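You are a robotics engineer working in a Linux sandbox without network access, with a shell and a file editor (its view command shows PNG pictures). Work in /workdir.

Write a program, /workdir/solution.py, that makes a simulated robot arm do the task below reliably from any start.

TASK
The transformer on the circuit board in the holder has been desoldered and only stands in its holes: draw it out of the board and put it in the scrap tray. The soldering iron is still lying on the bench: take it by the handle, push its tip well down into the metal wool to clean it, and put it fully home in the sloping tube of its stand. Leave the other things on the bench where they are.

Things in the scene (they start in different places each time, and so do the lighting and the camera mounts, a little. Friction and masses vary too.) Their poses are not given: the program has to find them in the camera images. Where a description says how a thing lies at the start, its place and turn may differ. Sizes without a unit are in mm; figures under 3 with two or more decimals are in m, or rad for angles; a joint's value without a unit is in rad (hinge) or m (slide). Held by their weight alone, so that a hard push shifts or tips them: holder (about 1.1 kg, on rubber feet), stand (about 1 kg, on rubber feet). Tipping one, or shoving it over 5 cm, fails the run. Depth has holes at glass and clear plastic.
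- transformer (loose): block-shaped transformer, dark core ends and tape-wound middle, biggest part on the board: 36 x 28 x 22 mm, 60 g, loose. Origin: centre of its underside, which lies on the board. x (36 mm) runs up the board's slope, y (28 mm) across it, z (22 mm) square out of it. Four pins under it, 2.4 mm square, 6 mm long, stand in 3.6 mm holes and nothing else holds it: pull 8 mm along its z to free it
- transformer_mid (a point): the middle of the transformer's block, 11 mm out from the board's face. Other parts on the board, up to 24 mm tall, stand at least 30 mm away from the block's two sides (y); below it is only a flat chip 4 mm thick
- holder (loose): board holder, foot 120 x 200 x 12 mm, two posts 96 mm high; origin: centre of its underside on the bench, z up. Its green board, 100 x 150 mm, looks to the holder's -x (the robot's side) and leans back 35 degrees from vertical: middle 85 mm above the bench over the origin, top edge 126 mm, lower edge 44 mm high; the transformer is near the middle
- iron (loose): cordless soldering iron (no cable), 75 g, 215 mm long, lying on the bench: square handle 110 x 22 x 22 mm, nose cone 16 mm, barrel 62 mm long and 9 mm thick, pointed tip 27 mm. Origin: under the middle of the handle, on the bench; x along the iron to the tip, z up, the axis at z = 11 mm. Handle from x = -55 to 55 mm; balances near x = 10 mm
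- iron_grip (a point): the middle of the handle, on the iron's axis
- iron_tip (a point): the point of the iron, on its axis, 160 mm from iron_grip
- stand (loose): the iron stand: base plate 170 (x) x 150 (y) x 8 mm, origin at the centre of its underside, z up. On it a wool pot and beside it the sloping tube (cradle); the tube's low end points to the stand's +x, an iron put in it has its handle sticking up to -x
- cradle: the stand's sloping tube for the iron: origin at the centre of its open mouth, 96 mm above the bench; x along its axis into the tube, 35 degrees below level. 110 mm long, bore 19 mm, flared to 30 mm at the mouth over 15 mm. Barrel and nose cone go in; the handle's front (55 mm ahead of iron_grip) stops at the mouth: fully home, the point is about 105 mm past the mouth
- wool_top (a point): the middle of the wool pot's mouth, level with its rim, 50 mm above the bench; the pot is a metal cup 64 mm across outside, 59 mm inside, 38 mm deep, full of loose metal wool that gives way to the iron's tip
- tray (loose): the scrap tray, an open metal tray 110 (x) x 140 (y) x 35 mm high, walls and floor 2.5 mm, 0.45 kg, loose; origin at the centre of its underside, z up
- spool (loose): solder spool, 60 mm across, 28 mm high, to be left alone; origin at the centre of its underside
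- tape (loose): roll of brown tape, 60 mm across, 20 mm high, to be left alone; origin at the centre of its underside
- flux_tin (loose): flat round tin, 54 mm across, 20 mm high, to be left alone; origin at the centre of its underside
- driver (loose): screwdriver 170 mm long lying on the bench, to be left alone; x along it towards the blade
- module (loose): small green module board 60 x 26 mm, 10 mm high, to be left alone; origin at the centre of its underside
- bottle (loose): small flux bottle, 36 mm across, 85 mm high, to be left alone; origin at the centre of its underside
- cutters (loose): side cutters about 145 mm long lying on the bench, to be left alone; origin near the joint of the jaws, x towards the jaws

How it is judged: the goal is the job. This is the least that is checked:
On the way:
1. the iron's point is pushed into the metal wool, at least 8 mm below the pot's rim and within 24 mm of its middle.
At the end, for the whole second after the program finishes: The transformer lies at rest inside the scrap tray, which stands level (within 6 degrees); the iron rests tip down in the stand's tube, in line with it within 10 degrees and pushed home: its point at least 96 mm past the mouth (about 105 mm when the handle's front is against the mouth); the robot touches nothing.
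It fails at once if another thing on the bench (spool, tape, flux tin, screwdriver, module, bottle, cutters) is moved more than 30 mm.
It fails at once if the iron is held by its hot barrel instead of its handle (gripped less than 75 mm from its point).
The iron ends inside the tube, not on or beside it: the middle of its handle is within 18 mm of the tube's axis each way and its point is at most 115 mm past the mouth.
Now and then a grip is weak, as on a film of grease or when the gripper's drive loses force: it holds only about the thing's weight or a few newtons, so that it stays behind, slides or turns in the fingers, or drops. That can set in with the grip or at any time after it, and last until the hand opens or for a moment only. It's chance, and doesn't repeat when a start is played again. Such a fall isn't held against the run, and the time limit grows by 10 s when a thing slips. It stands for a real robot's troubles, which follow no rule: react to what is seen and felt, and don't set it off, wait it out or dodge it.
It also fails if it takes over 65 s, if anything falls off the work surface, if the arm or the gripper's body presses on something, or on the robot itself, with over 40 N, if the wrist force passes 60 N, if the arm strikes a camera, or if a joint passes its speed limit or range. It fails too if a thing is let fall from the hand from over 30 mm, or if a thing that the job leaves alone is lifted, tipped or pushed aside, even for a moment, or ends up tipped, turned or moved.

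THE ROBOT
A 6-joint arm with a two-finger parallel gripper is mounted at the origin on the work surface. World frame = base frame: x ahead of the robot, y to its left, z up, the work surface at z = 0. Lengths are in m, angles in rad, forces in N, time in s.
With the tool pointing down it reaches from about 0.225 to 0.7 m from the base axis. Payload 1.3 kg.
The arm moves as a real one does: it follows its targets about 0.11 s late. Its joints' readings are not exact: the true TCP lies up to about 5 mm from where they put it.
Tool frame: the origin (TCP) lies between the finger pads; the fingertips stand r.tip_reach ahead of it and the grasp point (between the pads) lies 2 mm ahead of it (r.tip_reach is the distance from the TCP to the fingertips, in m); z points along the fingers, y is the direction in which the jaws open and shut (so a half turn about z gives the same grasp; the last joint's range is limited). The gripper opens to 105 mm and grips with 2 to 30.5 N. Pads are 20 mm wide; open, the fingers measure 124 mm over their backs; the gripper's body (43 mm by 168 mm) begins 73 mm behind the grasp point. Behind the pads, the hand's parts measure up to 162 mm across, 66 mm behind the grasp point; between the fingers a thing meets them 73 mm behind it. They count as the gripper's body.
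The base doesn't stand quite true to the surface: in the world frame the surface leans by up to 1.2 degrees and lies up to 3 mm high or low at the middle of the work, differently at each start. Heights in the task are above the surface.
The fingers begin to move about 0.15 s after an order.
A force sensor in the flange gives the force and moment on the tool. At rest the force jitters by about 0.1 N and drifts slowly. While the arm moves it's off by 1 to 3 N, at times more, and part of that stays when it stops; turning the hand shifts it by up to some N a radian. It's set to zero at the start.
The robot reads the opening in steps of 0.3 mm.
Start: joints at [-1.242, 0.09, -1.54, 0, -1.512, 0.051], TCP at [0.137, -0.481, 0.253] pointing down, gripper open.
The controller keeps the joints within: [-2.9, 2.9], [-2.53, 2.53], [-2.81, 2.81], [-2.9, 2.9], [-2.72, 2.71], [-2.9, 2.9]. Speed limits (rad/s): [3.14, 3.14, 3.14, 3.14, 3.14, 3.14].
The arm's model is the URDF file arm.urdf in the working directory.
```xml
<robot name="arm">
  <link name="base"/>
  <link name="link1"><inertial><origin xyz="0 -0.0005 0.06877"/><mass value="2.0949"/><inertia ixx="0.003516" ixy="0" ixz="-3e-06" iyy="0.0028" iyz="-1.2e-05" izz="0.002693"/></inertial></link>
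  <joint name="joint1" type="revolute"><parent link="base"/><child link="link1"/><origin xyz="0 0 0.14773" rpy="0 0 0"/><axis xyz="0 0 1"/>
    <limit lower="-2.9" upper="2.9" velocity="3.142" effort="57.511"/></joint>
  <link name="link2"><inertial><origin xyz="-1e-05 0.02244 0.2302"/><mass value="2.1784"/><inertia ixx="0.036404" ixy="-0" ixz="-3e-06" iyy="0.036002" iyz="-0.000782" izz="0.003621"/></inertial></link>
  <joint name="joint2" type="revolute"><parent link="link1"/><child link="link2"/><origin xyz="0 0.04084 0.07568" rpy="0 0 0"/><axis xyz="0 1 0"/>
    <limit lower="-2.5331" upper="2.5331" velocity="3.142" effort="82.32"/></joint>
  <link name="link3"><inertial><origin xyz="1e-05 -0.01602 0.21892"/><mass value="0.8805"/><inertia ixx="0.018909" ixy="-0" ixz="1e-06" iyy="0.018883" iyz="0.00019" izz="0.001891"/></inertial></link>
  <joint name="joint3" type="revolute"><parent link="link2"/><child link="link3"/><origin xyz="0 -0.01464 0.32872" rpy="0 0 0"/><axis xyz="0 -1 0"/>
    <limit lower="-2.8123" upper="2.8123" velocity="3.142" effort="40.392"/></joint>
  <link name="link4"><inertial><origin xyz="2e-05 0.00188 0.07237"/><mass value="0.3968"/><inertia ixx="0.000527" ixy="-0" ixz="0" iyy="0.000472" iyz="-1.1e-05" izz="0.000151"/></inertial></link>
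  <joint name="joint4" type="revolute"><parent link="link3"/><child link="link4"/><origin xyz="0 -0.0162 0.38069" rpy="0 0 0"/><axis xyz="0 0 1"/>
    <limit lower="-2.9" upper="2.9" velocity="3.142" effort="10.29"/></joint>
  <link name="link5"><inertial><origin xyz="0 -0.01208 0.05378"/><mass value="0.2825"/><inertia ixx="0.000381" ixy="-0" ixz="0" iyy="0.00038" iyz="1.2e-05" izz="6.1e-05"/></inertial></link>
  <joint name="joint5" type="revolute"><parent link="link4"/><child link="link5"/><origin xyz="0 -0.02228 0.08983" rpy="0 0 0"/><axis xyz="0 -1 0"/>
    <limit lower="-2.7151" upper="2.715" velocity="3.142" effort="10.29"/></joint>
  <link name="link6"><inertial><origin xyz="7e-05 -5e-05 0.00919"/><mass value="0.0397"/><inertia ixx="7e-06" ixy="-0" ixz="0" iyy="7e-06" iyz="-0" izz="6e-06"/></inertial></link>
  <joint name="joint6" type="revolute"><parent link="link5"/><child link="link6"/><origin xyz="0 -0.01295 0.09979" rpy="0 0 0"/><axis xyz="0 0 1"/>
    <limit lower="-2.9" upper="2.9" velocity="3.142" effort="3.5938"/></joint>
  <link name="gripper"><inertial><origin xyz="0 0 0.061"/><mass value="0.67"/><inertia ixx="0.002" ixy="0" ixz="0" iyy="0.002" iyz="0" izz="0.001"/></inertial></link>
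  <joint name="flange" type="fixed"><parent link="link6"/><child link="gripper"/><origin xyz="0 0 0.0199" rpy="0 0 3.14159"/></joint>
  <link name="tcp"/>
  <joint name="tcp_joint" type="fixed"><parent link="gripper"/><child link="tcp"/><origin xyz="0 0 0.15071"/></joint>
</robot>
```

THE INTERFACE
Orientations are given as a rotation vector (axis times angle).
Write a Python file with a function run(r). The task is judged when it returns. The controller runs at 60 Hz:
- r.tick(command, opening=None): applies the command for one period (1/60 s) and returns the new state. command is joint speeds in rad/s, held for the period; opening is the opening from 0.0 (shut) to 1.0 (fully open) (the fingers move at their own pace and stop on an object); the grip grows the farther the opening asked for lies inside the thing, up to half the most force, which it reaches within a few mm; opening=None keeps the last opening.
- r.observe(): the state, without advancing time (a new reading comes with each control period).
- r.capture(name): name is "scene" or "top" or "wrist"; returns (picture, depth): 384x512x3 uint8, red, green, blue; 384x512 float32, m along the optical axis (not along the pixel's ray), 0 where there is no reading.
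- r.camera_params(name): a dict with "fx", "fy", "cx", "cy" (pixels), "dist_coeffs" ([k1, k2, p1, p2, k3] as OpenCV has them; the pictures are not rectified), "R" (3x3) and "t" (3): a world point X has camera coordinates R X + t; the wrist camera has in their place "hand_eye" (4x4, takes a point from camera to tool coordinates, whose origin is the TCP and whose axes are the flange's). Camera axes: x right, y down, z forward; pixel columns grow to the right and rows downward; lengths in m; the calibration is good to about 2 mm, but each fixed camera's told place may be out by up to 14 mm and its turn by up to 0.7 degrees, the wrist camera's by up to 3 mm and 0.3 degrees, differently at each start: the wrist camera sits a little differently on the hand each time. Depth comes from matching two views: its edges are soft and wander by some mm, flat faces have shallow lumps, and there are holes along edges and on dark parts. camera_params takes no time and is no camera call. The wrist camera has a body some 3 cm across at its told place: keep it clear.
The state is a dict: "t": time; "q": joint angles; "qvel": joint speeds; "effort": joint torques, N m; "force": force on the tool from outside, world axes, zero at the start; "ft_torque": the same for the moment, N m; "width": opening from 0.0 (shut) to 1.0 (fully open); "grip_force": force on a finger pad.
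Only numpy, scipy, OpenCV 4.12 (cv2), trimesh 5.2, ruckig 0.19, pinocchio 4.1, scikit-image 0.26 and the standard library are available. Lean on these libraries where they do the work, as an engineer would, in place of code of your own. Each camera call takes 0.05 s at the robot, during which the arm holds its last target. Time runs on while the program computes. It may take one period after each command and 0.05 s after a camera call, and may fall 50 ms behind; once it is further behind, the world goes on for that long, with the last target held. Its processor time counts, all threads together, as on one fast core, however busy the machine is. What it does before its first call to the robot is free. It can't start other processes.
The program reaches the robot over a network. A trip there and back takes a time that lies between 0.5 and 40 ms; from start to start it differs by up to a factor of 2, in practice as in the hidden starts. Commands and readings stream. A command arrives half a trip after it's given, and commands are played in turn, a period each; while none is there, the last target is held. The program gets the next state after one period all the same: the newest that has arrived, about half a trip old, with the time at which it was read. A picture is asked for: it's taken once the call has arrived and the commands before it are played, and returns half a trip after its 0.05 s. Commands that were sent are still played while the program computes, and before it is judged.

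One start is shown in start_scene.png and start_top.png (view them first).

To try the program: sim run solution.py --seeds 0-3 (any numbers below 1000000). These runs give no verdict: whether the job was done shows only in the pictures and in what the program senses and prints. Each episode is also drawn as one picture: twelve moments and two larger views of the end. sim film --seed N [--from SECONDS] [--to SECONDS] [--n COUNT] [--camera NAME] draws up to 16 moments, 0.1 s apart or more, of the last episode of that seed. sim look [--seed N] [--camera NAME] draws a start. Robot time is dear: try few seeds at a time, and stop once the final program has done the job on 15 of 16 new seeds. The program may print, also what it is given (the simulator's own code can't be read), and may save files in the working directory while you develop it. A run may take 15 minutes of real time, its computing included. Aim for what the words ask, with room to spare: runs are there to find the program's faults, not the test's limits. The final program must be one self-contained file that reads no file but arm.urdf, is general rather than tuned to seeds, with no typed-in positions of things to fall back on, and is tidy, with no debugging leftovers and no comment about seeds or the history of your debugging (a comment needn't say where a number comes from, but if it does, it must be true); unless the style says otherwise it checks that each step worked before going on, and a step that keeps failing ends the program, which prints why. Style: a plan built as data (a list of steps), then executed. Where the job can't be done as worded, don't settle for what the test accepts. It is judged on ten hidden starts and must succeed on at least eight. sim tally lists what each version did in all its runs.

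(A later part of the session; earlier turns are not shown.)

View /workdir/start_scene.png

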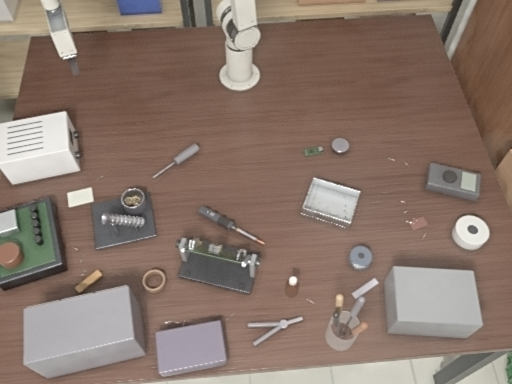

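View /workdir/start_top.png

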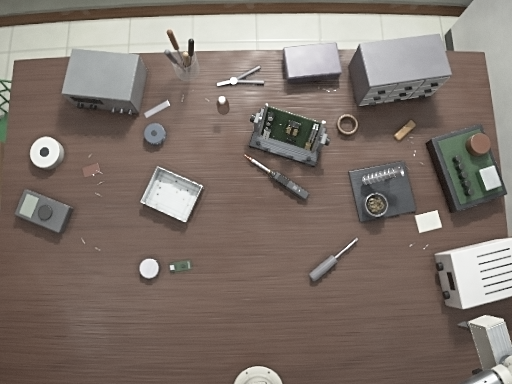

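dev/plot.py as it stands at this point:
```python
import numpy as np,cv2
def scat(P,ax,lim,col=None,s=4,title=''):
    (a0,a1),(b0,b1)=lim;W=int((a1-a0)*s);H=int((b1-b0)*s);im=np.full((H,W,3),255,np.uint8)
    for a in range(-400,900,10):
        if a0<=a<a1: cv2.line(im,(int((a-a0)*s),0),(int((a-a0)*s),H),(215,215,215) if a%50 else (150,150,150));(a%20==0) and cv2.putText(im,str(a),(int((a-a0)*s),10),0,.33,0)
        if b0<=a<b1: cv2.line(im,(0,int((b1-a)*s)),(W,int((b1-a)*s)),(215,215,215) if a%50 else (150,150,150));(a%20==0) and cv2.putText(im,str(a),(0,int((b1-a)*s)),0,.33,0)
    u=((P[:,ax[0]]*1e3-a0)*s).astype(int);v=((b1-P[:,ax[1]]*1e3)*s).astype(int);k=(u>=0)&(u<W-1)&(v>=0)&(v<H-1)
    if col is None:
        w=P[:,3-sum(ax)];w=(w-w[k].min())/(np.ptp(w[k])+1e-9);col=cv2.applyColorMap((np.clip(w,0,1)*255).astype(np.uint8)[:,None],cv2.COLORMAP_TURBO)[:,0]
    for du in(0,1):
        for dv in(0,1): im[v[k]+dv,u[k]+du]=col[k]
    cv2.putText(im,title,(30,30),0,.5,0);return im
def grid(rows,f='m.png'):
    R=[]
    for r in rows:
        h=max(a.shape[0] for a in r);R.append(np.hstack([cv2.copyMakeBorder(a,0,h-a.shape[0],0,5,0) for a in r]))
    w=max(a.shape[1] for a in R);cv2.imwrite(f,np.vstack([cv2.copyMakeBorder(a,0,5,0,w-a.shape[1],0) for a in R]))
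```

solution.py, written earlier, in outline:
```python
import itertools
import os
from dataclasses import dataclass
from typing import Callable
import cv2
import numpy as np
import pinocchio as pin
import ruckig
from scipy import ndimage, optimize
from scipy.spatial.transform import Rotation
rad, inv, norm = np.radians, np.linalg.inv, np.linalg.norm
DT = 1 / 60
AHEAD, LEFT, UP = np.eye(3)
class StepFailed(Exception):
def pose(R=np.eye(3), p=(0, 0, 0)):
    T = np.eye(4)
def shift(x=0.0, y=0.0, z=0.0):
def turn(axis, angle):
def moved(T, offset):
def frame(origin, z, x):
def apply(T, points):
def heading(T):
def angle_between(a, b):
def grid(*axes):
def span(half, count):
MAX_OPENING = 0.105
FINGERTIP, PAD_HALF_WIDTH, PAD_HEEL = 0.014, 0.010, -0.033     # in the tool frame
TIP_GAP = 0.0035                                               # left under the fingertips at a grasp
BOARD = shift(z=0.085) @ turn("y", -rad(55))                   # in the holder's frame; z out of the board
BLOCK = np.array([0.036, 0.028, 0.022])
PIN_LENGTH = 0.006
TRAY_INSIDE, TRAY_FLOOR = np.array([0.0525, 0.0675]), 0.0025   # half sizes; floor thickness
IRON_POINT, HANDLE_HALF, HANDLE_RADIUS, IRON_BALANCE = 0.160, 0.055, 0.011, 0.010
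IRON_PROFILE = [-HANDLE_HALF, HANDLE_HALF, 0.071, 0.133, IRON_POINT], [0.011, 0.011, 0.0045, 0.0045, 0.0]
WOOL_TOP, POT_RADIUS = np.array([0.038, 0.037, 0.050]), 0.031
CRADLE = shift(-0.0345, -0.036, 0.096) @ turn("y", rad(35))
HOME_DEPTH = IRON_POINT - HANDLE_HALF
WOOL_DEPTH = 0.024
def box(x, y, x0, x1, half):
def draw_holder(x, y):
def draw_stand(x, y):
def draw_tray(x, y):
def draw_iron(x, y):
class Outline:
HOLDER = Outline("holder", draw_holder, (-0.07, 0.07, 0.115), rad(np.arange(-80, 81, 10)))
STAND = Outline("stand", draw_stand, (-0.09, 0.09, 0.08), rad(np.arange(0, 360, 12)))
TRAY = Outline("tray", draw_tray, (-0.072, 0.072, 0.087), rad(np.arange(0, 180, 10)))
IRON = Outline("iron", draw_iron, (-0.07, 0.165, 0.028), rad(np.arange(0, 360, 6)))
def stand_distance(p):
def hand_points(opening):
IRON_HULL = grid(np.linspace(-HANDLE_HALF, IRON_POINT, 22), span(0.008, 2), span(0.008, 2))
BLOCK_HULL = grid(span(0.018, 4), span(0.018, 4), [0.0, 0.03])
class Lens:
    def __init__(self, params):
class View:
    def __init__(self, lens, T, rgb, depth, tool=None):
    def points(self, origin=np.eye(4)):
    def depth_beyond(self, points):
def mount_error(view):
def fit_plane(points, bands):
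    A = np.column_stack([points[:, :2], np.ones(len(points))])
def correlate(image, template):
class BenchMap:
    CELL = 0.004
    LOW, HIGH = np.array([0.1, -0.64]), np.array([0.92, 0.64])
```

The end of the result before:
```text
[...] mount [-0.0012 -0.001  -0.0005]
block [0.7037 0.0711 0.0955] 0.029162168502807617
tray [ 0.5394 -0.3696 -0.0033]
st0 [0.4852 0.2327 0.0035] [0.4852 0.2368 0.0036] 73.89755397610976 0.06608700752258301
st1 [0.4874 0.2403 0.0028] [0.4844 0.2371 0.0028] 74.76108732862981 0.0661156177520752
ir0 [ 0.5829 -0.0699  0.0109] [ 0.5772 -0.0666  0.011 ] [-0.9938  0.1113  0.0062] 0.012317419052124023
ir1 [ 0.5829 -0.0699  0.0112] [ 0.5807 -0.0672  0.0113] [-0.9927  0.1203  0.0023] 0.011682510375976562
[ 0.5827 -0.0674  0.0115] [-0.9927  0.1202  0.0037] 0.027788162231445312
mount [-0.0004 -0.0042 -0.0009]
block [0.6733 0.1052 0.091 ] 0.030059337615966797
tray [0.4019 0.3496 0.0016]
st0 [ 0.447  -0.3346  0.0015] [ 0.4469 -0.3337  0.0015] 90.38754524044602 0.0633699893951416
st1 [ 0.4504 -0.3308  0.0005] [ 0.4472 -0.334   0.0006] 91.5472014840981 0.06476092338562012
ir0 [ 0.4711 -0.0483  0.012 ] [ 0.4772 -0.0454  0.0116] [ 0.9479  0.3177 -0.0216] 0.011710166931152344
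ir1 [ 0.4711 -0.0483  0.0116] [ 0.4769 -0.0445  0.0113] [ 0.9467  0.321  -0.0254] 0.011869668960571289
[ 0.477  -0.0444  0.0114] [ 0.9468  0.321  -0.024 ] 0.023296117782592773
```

```bash
cd /workdir; cat > dev/rec.py <<'E'
import sys,time,pickle,os,traceback
sys.path.insert(0,'/workdir')
import numpy as np, solution as S
np.set_printoptions(precision=1,suppress=True,linewidth=200)
LOG={'states':[],'views':[],'ev':[],'top':[]}
def note(*a):
    LOG['ev'].append((LOG['states'][-1]['t'] if LOG['states'] else 0,' '.join(map(str,a))))
class R:
    hook=None
    def __init__(s,r):s.r=r
    def __getattr__(s,n):return getattr(s.r,n)
    def tick(s,c,o=None):
        if R.hook:o=R.hook(o)
        st=s.r.tick(c,o);LOG['states'].append(st);return st
    def capture(s,n):
        x=s.r.capture(n)
        if n=='top':LOG['top'].append(x+(s.r.camera_params(n),))
        return x
def wrap(cls,name,after=None,before=None):
    f=getattr(cls,name)
    def g(*a,**k):
        if before:before(*a,**k)
        try: x=f(*a,**k)
        finally:
            if after:after(locals().get('x'),*a,**k)
        return x
    setattr(cls,name,g)
J={}
def snap(v,job):
    J['j']=job;LOG['views'].append(dict(t=job.arm.state['t'],T=v.T,tool=v.tool,rgb=v.rgb,depth=v.depth,held=job.held,step=J.get('step'),p=job.robot.camera_params('wrist')))
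wrap(S.Job,'snapshot',snap)
wrap(S.Job,'check_hold',lambda x,j:note('  held',j.held[:3,3]*1e3,round(np.degrees(np.arctan2(j.held[2,0],abs(j.held[0,0]))),1),'side',np.sign(j.held[0,0]),'F',round(j.arm.state['grip_force'],1)))
wrap(S.Arm,'grip',lambda x,a,*k:note('  grip',round(a.width*1e3,1),round(a.state['grip_force'],1)))
def lb(a,T,*k,**kw):J['i']=len(LOG['states']);J['f']=a.force.copy()
def la(x,a,T,*k,**kw):
    if kw.get('limit'):
        F=np.array([s['force'] for s in LOG['states'][J['i']:]])-J['f']
        note('  line',x,'lim',kw['limit'],'maxF',round(np.linalg.norm(F,axis=1).max(),1),'endF',F[-1],'left',round(1e3*np.linalg.norm(a.target[:3,3]-T[:3,3]),1))
wrap(S.Arm,'line',la,lb)
wrap(S.Job,'draw_back',None,lambda j,l,d:note('  point in line',j.point_in(l)*1e3,'wool',(j.point_in(j.stand)-S.WOOL_TOP)*1e3))
for st in S.PLAN:
    def mk(f,n):
        def g(j):J['step']=n;J['t0']=j.arm.state['t'];note(n);return f(j)
        return g
    st.action=mk(st.action,st.name)
def run(r):
    try:S.run(R(r))
    except Exception: print(traceback.format_exc()[-1200:])
    finally:
        j=J['j'];LOG['job']={k:v for k,v in vars(j).items() if isinstance(v,(np.ndarray,dict))}
        tag='%03d_%03d'%tuple(int(abs(x)*1000) for x in j.rough['holder'][:2,3]) if j.rough else 'x'
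        pickle.dump(LOG,open(f'/workdir/data/run_{tag}.pkl','wb'))
        txt='\n'.join('%.1f %s'%e for e in LOG['ev']);open(f'/workdir/data/run_{tag}.txt','w').write(txt+'\n');print('tag',tag)
E
sim run dev/rec.py --seeds 1; cat data/run_*.txt
```

```text
seed 1: stopped at 85.00 s: out of time (85.0 s, 0.84 s of it while the program computed)
  peaks (forces smoothed over 0.04 s; joint_speed as a share of its limit): {'wrist_N': 5.84, 'joint_speed': 0.73}
  printed:
    30.1 s, stow the iron: the iron slid 19 mm and turned 0 degrees in the fingers
    37.1 s, take the iron: the thing slipped out of the fingers
    42.9 s, take the iron: the thing slipped out of the fingers
    56.1 s, stow the iron: the iron slid 10 mm and turned 3 degrees in the fingers
    70.6 s, stow the iron: the iron slid 19 mm and turned 2 degrees in the fingers
    tag 665_139
seed 1 drawn, picture: /workdir/pics/film_17_1.png
1 run
0.0 survey the bench
0.0 find the transformer
2.1 take the transformer
3.8   line True lim 9.0 maxF 2.0 endF [ 1.2  0.5 -0.6] left 0.0
4.3   grip 28.0 15.2
5.0   line True lim 14.0 maxF 2.4 endF [ 1.  -0.2 -1. ] left 0.0
5.7 put it in the tray
9.2   line True lim 5.0 maxF 1.4 endF [-0.1  0.6  0.4] left 0.0
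11.1 check the tray
11.3 find the stand
13.7 find the iron
15.3 take the iron
17.0   line True lim 9.0 maxF 1.2 endF [ 0.2 -0.2  0. ] left 0.0
17.6   grip 21.9 15.2
18.4   held [-9.7  0.   6.9] 20.2 side 1.0 F 15.2
18.4 clean the tip
19.9   held [-8.   0.   7.5] 20.2 side 1.0 F 15.2
21.8   line True lim 12.0 maxF 1.5 endF [ 0.9  0.5 -0.3] left 0.0
21.9   held [-3.8  0.   9. ] 20.4 side 1.0 F 15.2
21.9   point in line [32.1 -0.1 -0.4] wool [  9.7  -0.1 -28. ]
22.7 stow the iron
24.4   held [-6.6  0.   8. ] 20.2 side 1.0 F 15.2
26.9   line True lim 8.0 maxF 1.8 endF [-0.4  0.   0. ] left 0.0
28.5   line True lim 4.0 maxF 1.7 endF [ 0.5 -0.9  1. ] left 0.0
28.6   held [11.8  0.  14.5] 20.0 side 1.0 F 15.2
28.6   point in line [129.5  -0.3   1.2] wool [ 34.3 -73.3 -27.3]
32.6   line True lim 4.0 maxF 1.4 endF [-0.1 -0.3  0. ] left 0.0
33.8 find the iron
34.4 take the iron
36.0   line True lim 9.0 maxF 1.5 endF [-0.2 -0.1 -0.1] left 0.0
36.6   grip 21.9 15.2
37.7 find the iron
40.1 take the iron
41.8   line True lim 9.0 maxF 2.0 endF [-0.7 -0.2 -1.3] left 0.0
42.4   grip 21.9 15.2
43.5 find the iron
45.9 take the iron
47.6   line True lim 9.0 maxF 1.7 endF [ 0.1 -0.1  0.1] left 0.0
48.2   grip 21.9 15.2
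49.0   held [-10.1   0.    6.6] 19.8 side 1.0 F 15.2
49.0 stow the iron
50.6   held [-7.3  0.   7.6] 20.0 side 1.0 F 15.2
53.0   line True lim 8.0 maxF 2.1 endF [0.7 0.5 1.1] left 0.0
54.6   line True lim 4.0 maxF 1.9 endF [-0.1 -1.5  0.1] left 0.0
54.7   held [ 2.   0.  10.4] 17.0 side 1.0 F 15.2
54.7   point in line [118.9  -0.4   9.1] wool [ 30.1 -73.4 -14.7]
58.6   line True lim 4.0 maxF 1.8 endF [ 0.1 -0.9  0.5] left 0.0
59.7 find the iron
60.5 take the iron
62.1   line True lim 9.0 maxF 1.9 endF [ 1.2 -0.5  0.1] left 0.0
62.7   grip 21.9 15.2
63.5   held [-11.4  -0.    5.8] 20.0 side 1.0 F 15.2
63.5 stow the iron
65.1   held [-10.7  -0.    6.1] 20.2 side 1.0 F 15.2
67.5   line True lim 8.0 maxF 1.9 endF [-0.  -0.7 -0.3] left 0.0
69.0   line False lim 4.0 maxF 4.8 endF [ 0.  -4.2  2.1] left 0.3
69.2   held [ 7.8 -0.  12.3] 17.9 side 1.0 F 15.2
69.2   point in line [126.7  -0.7   7.2] wool [ 35.4 -73.7 -20.7]
73.1   line True lim 4.0 maxF 2.1 endF [-0.5  0.3  0.2] left 0.0
74.3 find the iron
74.9 take the iron
76.5   line True lim 9.0 maxF 1.5 endF [-0.  -0.6 -0. ] left 0.0
77.2   grip 21.9 15.2
77.9   held [-11.   -0.    5.9] 20.0 side 1.0 F 15.2
77.9 stow the iron
79.5   held [-9.  -0.   6.9] 20.0 side 1.0 F 15.2
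81.9   line True lim 8.0 maxF 1.8 endF [-0.2 -0.3 -0.3] left 0.0
83.5   line True lim 4.0 maxF 2.2 endF [-0.6 -2.1  0.4] left 0.0
83.6   held [ 8.1 -0.  12.5] 17.2 side 1.0 F 15.2
83.6   point in line [126.6  -0.5   8.6] wool [ 36.1 -73.5 -19.6]
```

View /workdir/pics/film_17_1.png

```bash
cd /workdir; cat > dev/show.py <<'E'
import sys,pickle;sys.path.insert(0,'.');sys.path.insert(0,'dev')
from solution import *
from plot import grid as G
L=pickle.load(open(f'data/run_{sys.argv[1]}.pkl','rb'));t0,t1=map(float,sys.argv[2:4]);dep=len(sys.argv)>4
ims=[]
for i,v in enumerate(L['views']):
    if t0<=v['t']<=t1:
        im=v['rgb'][...,::-1].copy();cv2.putText(im,f"{i} {v['t']:.1f} {v['step']}",(5,372),0,.6,(0,0,255),2);ims.append(im)
        if dep:
            c=cv2.applyColorMap(np.clip((v['depth']-.1)/.25*255,0,255).astype(np.uint8),cv2.COLORMAP_TURBO);c[v['depth']==0]=0;ims.append(c)
G([ims[i:i+4] for i in range(0,len(ims),4)])
E
python3 dev/show.py 665_139 17 35 d
```

View /workdir/m.png

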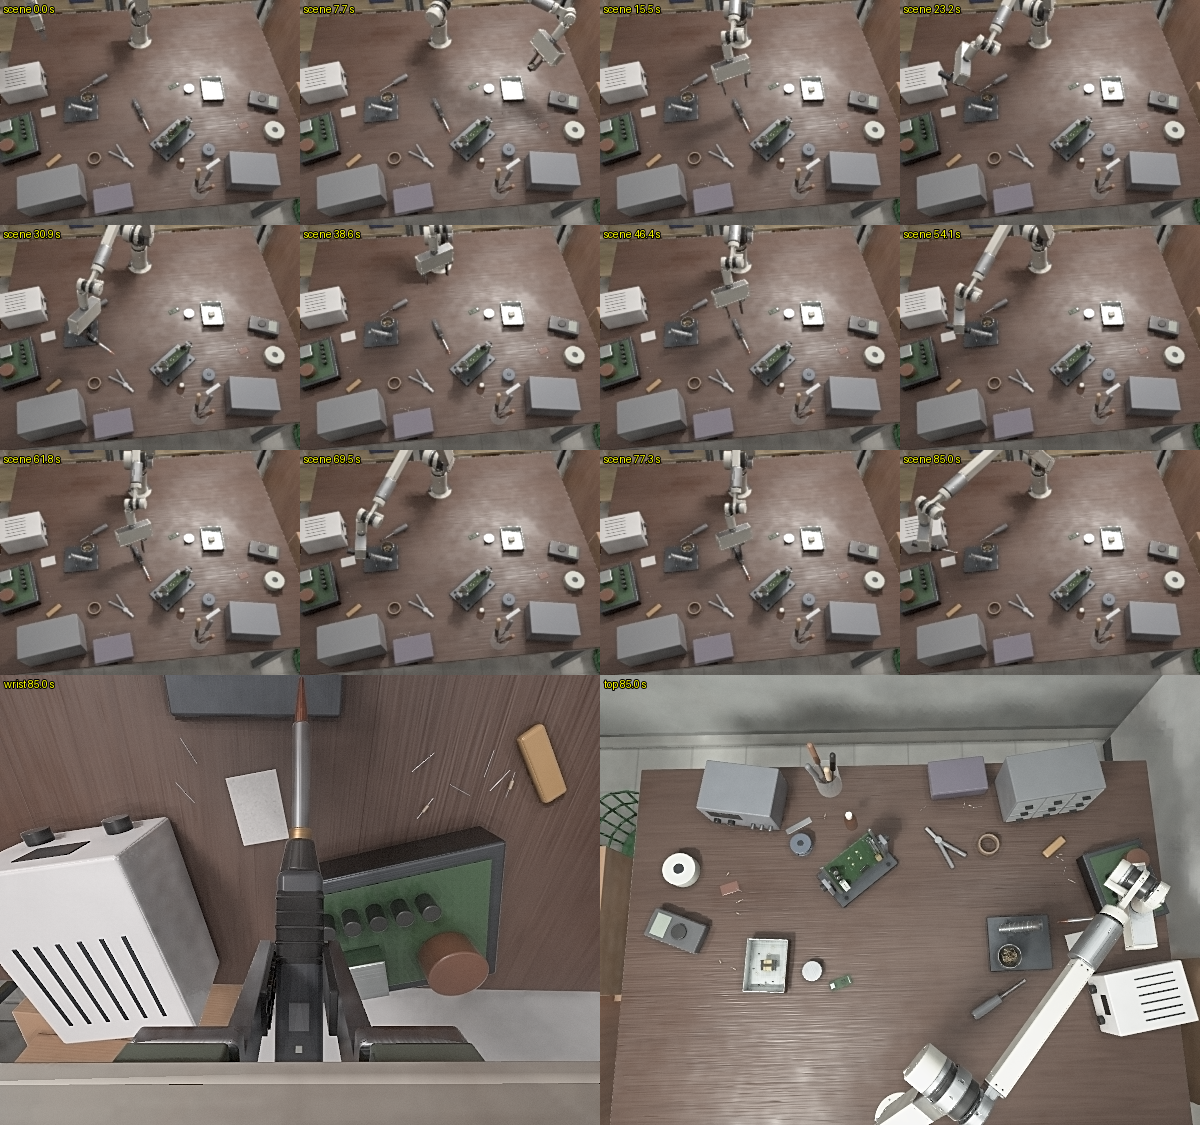

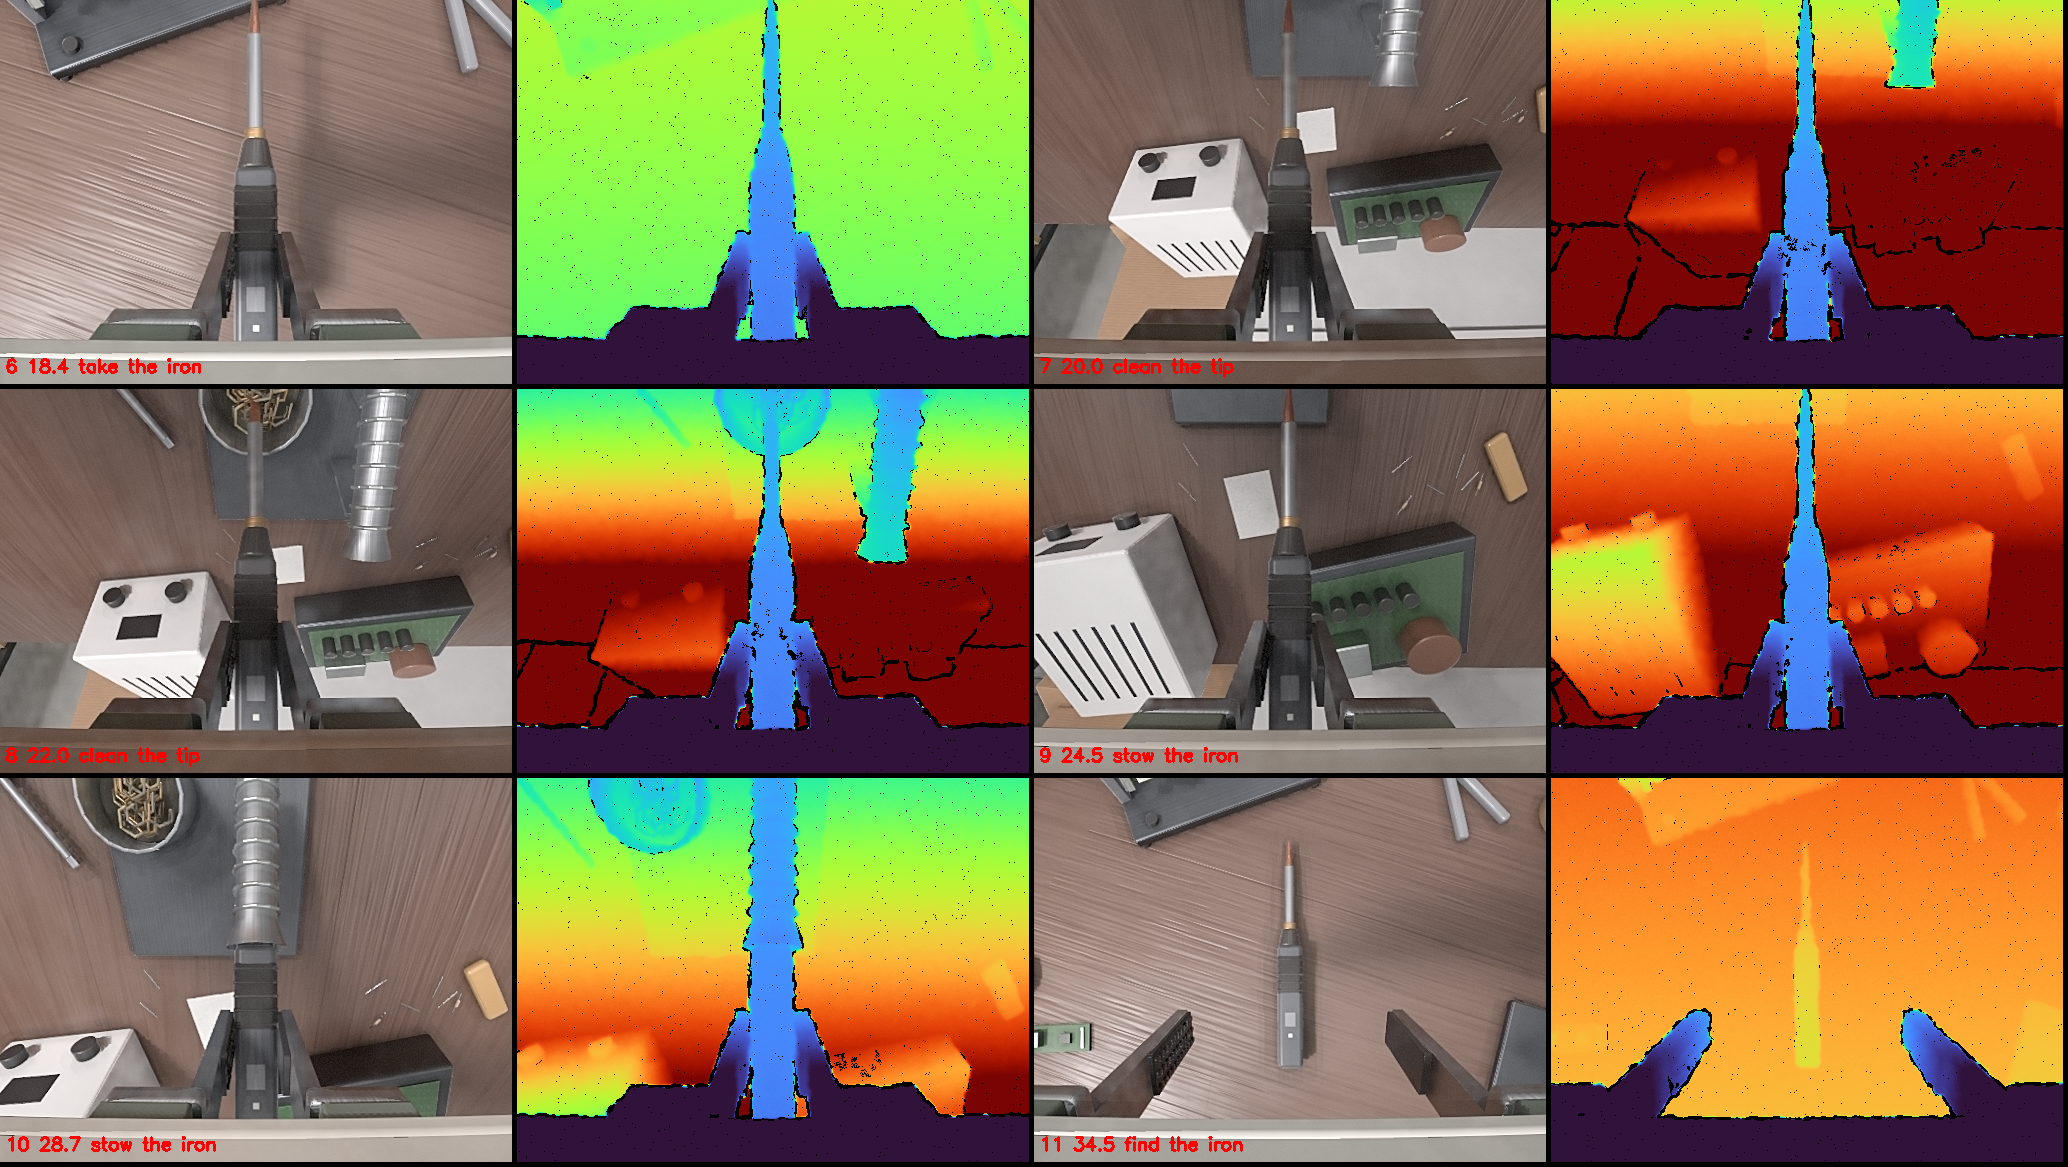

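```bash
cd /workdir; cat > dev/strip.py <<'E'
import sys,pickle;sys.path.insert(0,'.');sys.path.insert(0,'dev')
from solution import *
from plot import grid as G
L=pickle.load(open(f'data/run_665_139.pkl','rb'));lens=Lens(L['views'][0]['p']);rows=[]
def strip(v,I,lab):
    x,y=np.meshgrid(np.arange(-.07,.17,.00025),np.arange(-.008,.008,.00025));P=apply(inv(v.T)@I,np.dstack([x,y,np.interp(x,*IRON_PROFILE)]))
    uv=cv2.projectPoints(P.reshape(-1,3),np.zeros(3),np.zeros(3),lens.K,lens.distortion)[0].reshape(*x.shape,2).astype(np.float32)
    im=cv2.remap(v.rgb[...,::-1].copy(),uv,None,1);im=cv2.convertScaleAbs(im,alpha=1.4)
    for m in(-55,0,55,71,133,160):cv2.line(im,((m+70)*4,0),((m+70)*4,8),(0,0,255))
    cv2.putText(im,lab,(0,60),0,.4,(0,255,255));rows.append([im])
H=None
for i,d in enumerate(L['views']):
    v=View(lens,d['T'],d['rgb'],d['depth'],d['tool'])
    if d['step']=='find the iron':
        try:I=measure_iron(v,BenchMap(v).find(IRON)@shift(z=.011),(0.012, 0.004, 0.004, 0, 0.06, 0.05));strip(v,I,str(i))
        except Exception as e:print(e)
    elif 6<=i<=10:
        if H is None:H=measure_iron(v,d['tool']@frame(np.array([-.01,0,.007]),np.array([.34,0,-.94]),AHEAD),(0.048, 0, 0.012, 0, 1.2, 0));H=inv(d['tool'])@H
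        strip(v,d['tool']@H,str(i))
G(rows)
for t in (36.6,42.4):
    print([(round(s['t'],2),round(s['width']*105,1),round(s['grip_force'],1)) for s in L['states'][::5] if t-.3<s['t']<t+.7])
print([(round(s['t'],2),s['force'].round(1).tolist()) for s in L['states'][::4] if 68.3<s['t']<69.3])
E
python3 dev/strip.py
```

View /workdir/m.png

```text
[(36.36, 48.0, 0.0), (36.44, 37.2, 0.0), (36.52, 21.9, 15.2), (36.61, 21.9, 15.2), (36.69, 21.9, 11.4), (36.77, 21.9, 4.4), (36.86, 21.9, 4.3), (36.94, 21.9, 4.3), (37.02, 16.8, 0.0), (37.11, 2.9, 0.0), (37.19, 0.6, 0.0), (37.27, 1.3, 0.0)]
[(42.14, 48.0, 0.0), (42.23, 40.4, 0.0), (42.31, 23.2, 0.0), (42.39, 21.9, 15.2), (42.48, 21.9, 15.2), (42.56, 21.9, 7.0), (42.64, 21.9, 6.8), (42.73, 21.9, 6.8), (42.81, 21.3, 6.6), (42.89, 4.1, 0.0), (42.98, 0.6, 0.0), (43.06, 0.3, 0.0)]
[(68.33, [-5.2, 11.6, -2.0]), (68.39, [-5.0, 11.2, -2.4]), (68.46, [-5.0, 10.8, -2.4]), (68.53, [-5.1, 11.0, -2.2]), (68.59, [-5.4, 10.5, -1.5]), (68.66, [-5.7, 11.2, -1.4]), (68.72, [-5.8, 10.9, -2.3]), (68.79, [-6.1, 10.2, -1.9]), (68.86, [-6.6, 9.1, -1.3]), (68.92, [-5.9, 8.4, -0.7]), (68.99, [-6.3, 7.5, -0.4]), (69.06, [-5.9, 5.8, 0.2]), (69.12, [-5.9, 4.5, 1.2]), (69.26, [-6.0, 4.7, 1.4])]
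```

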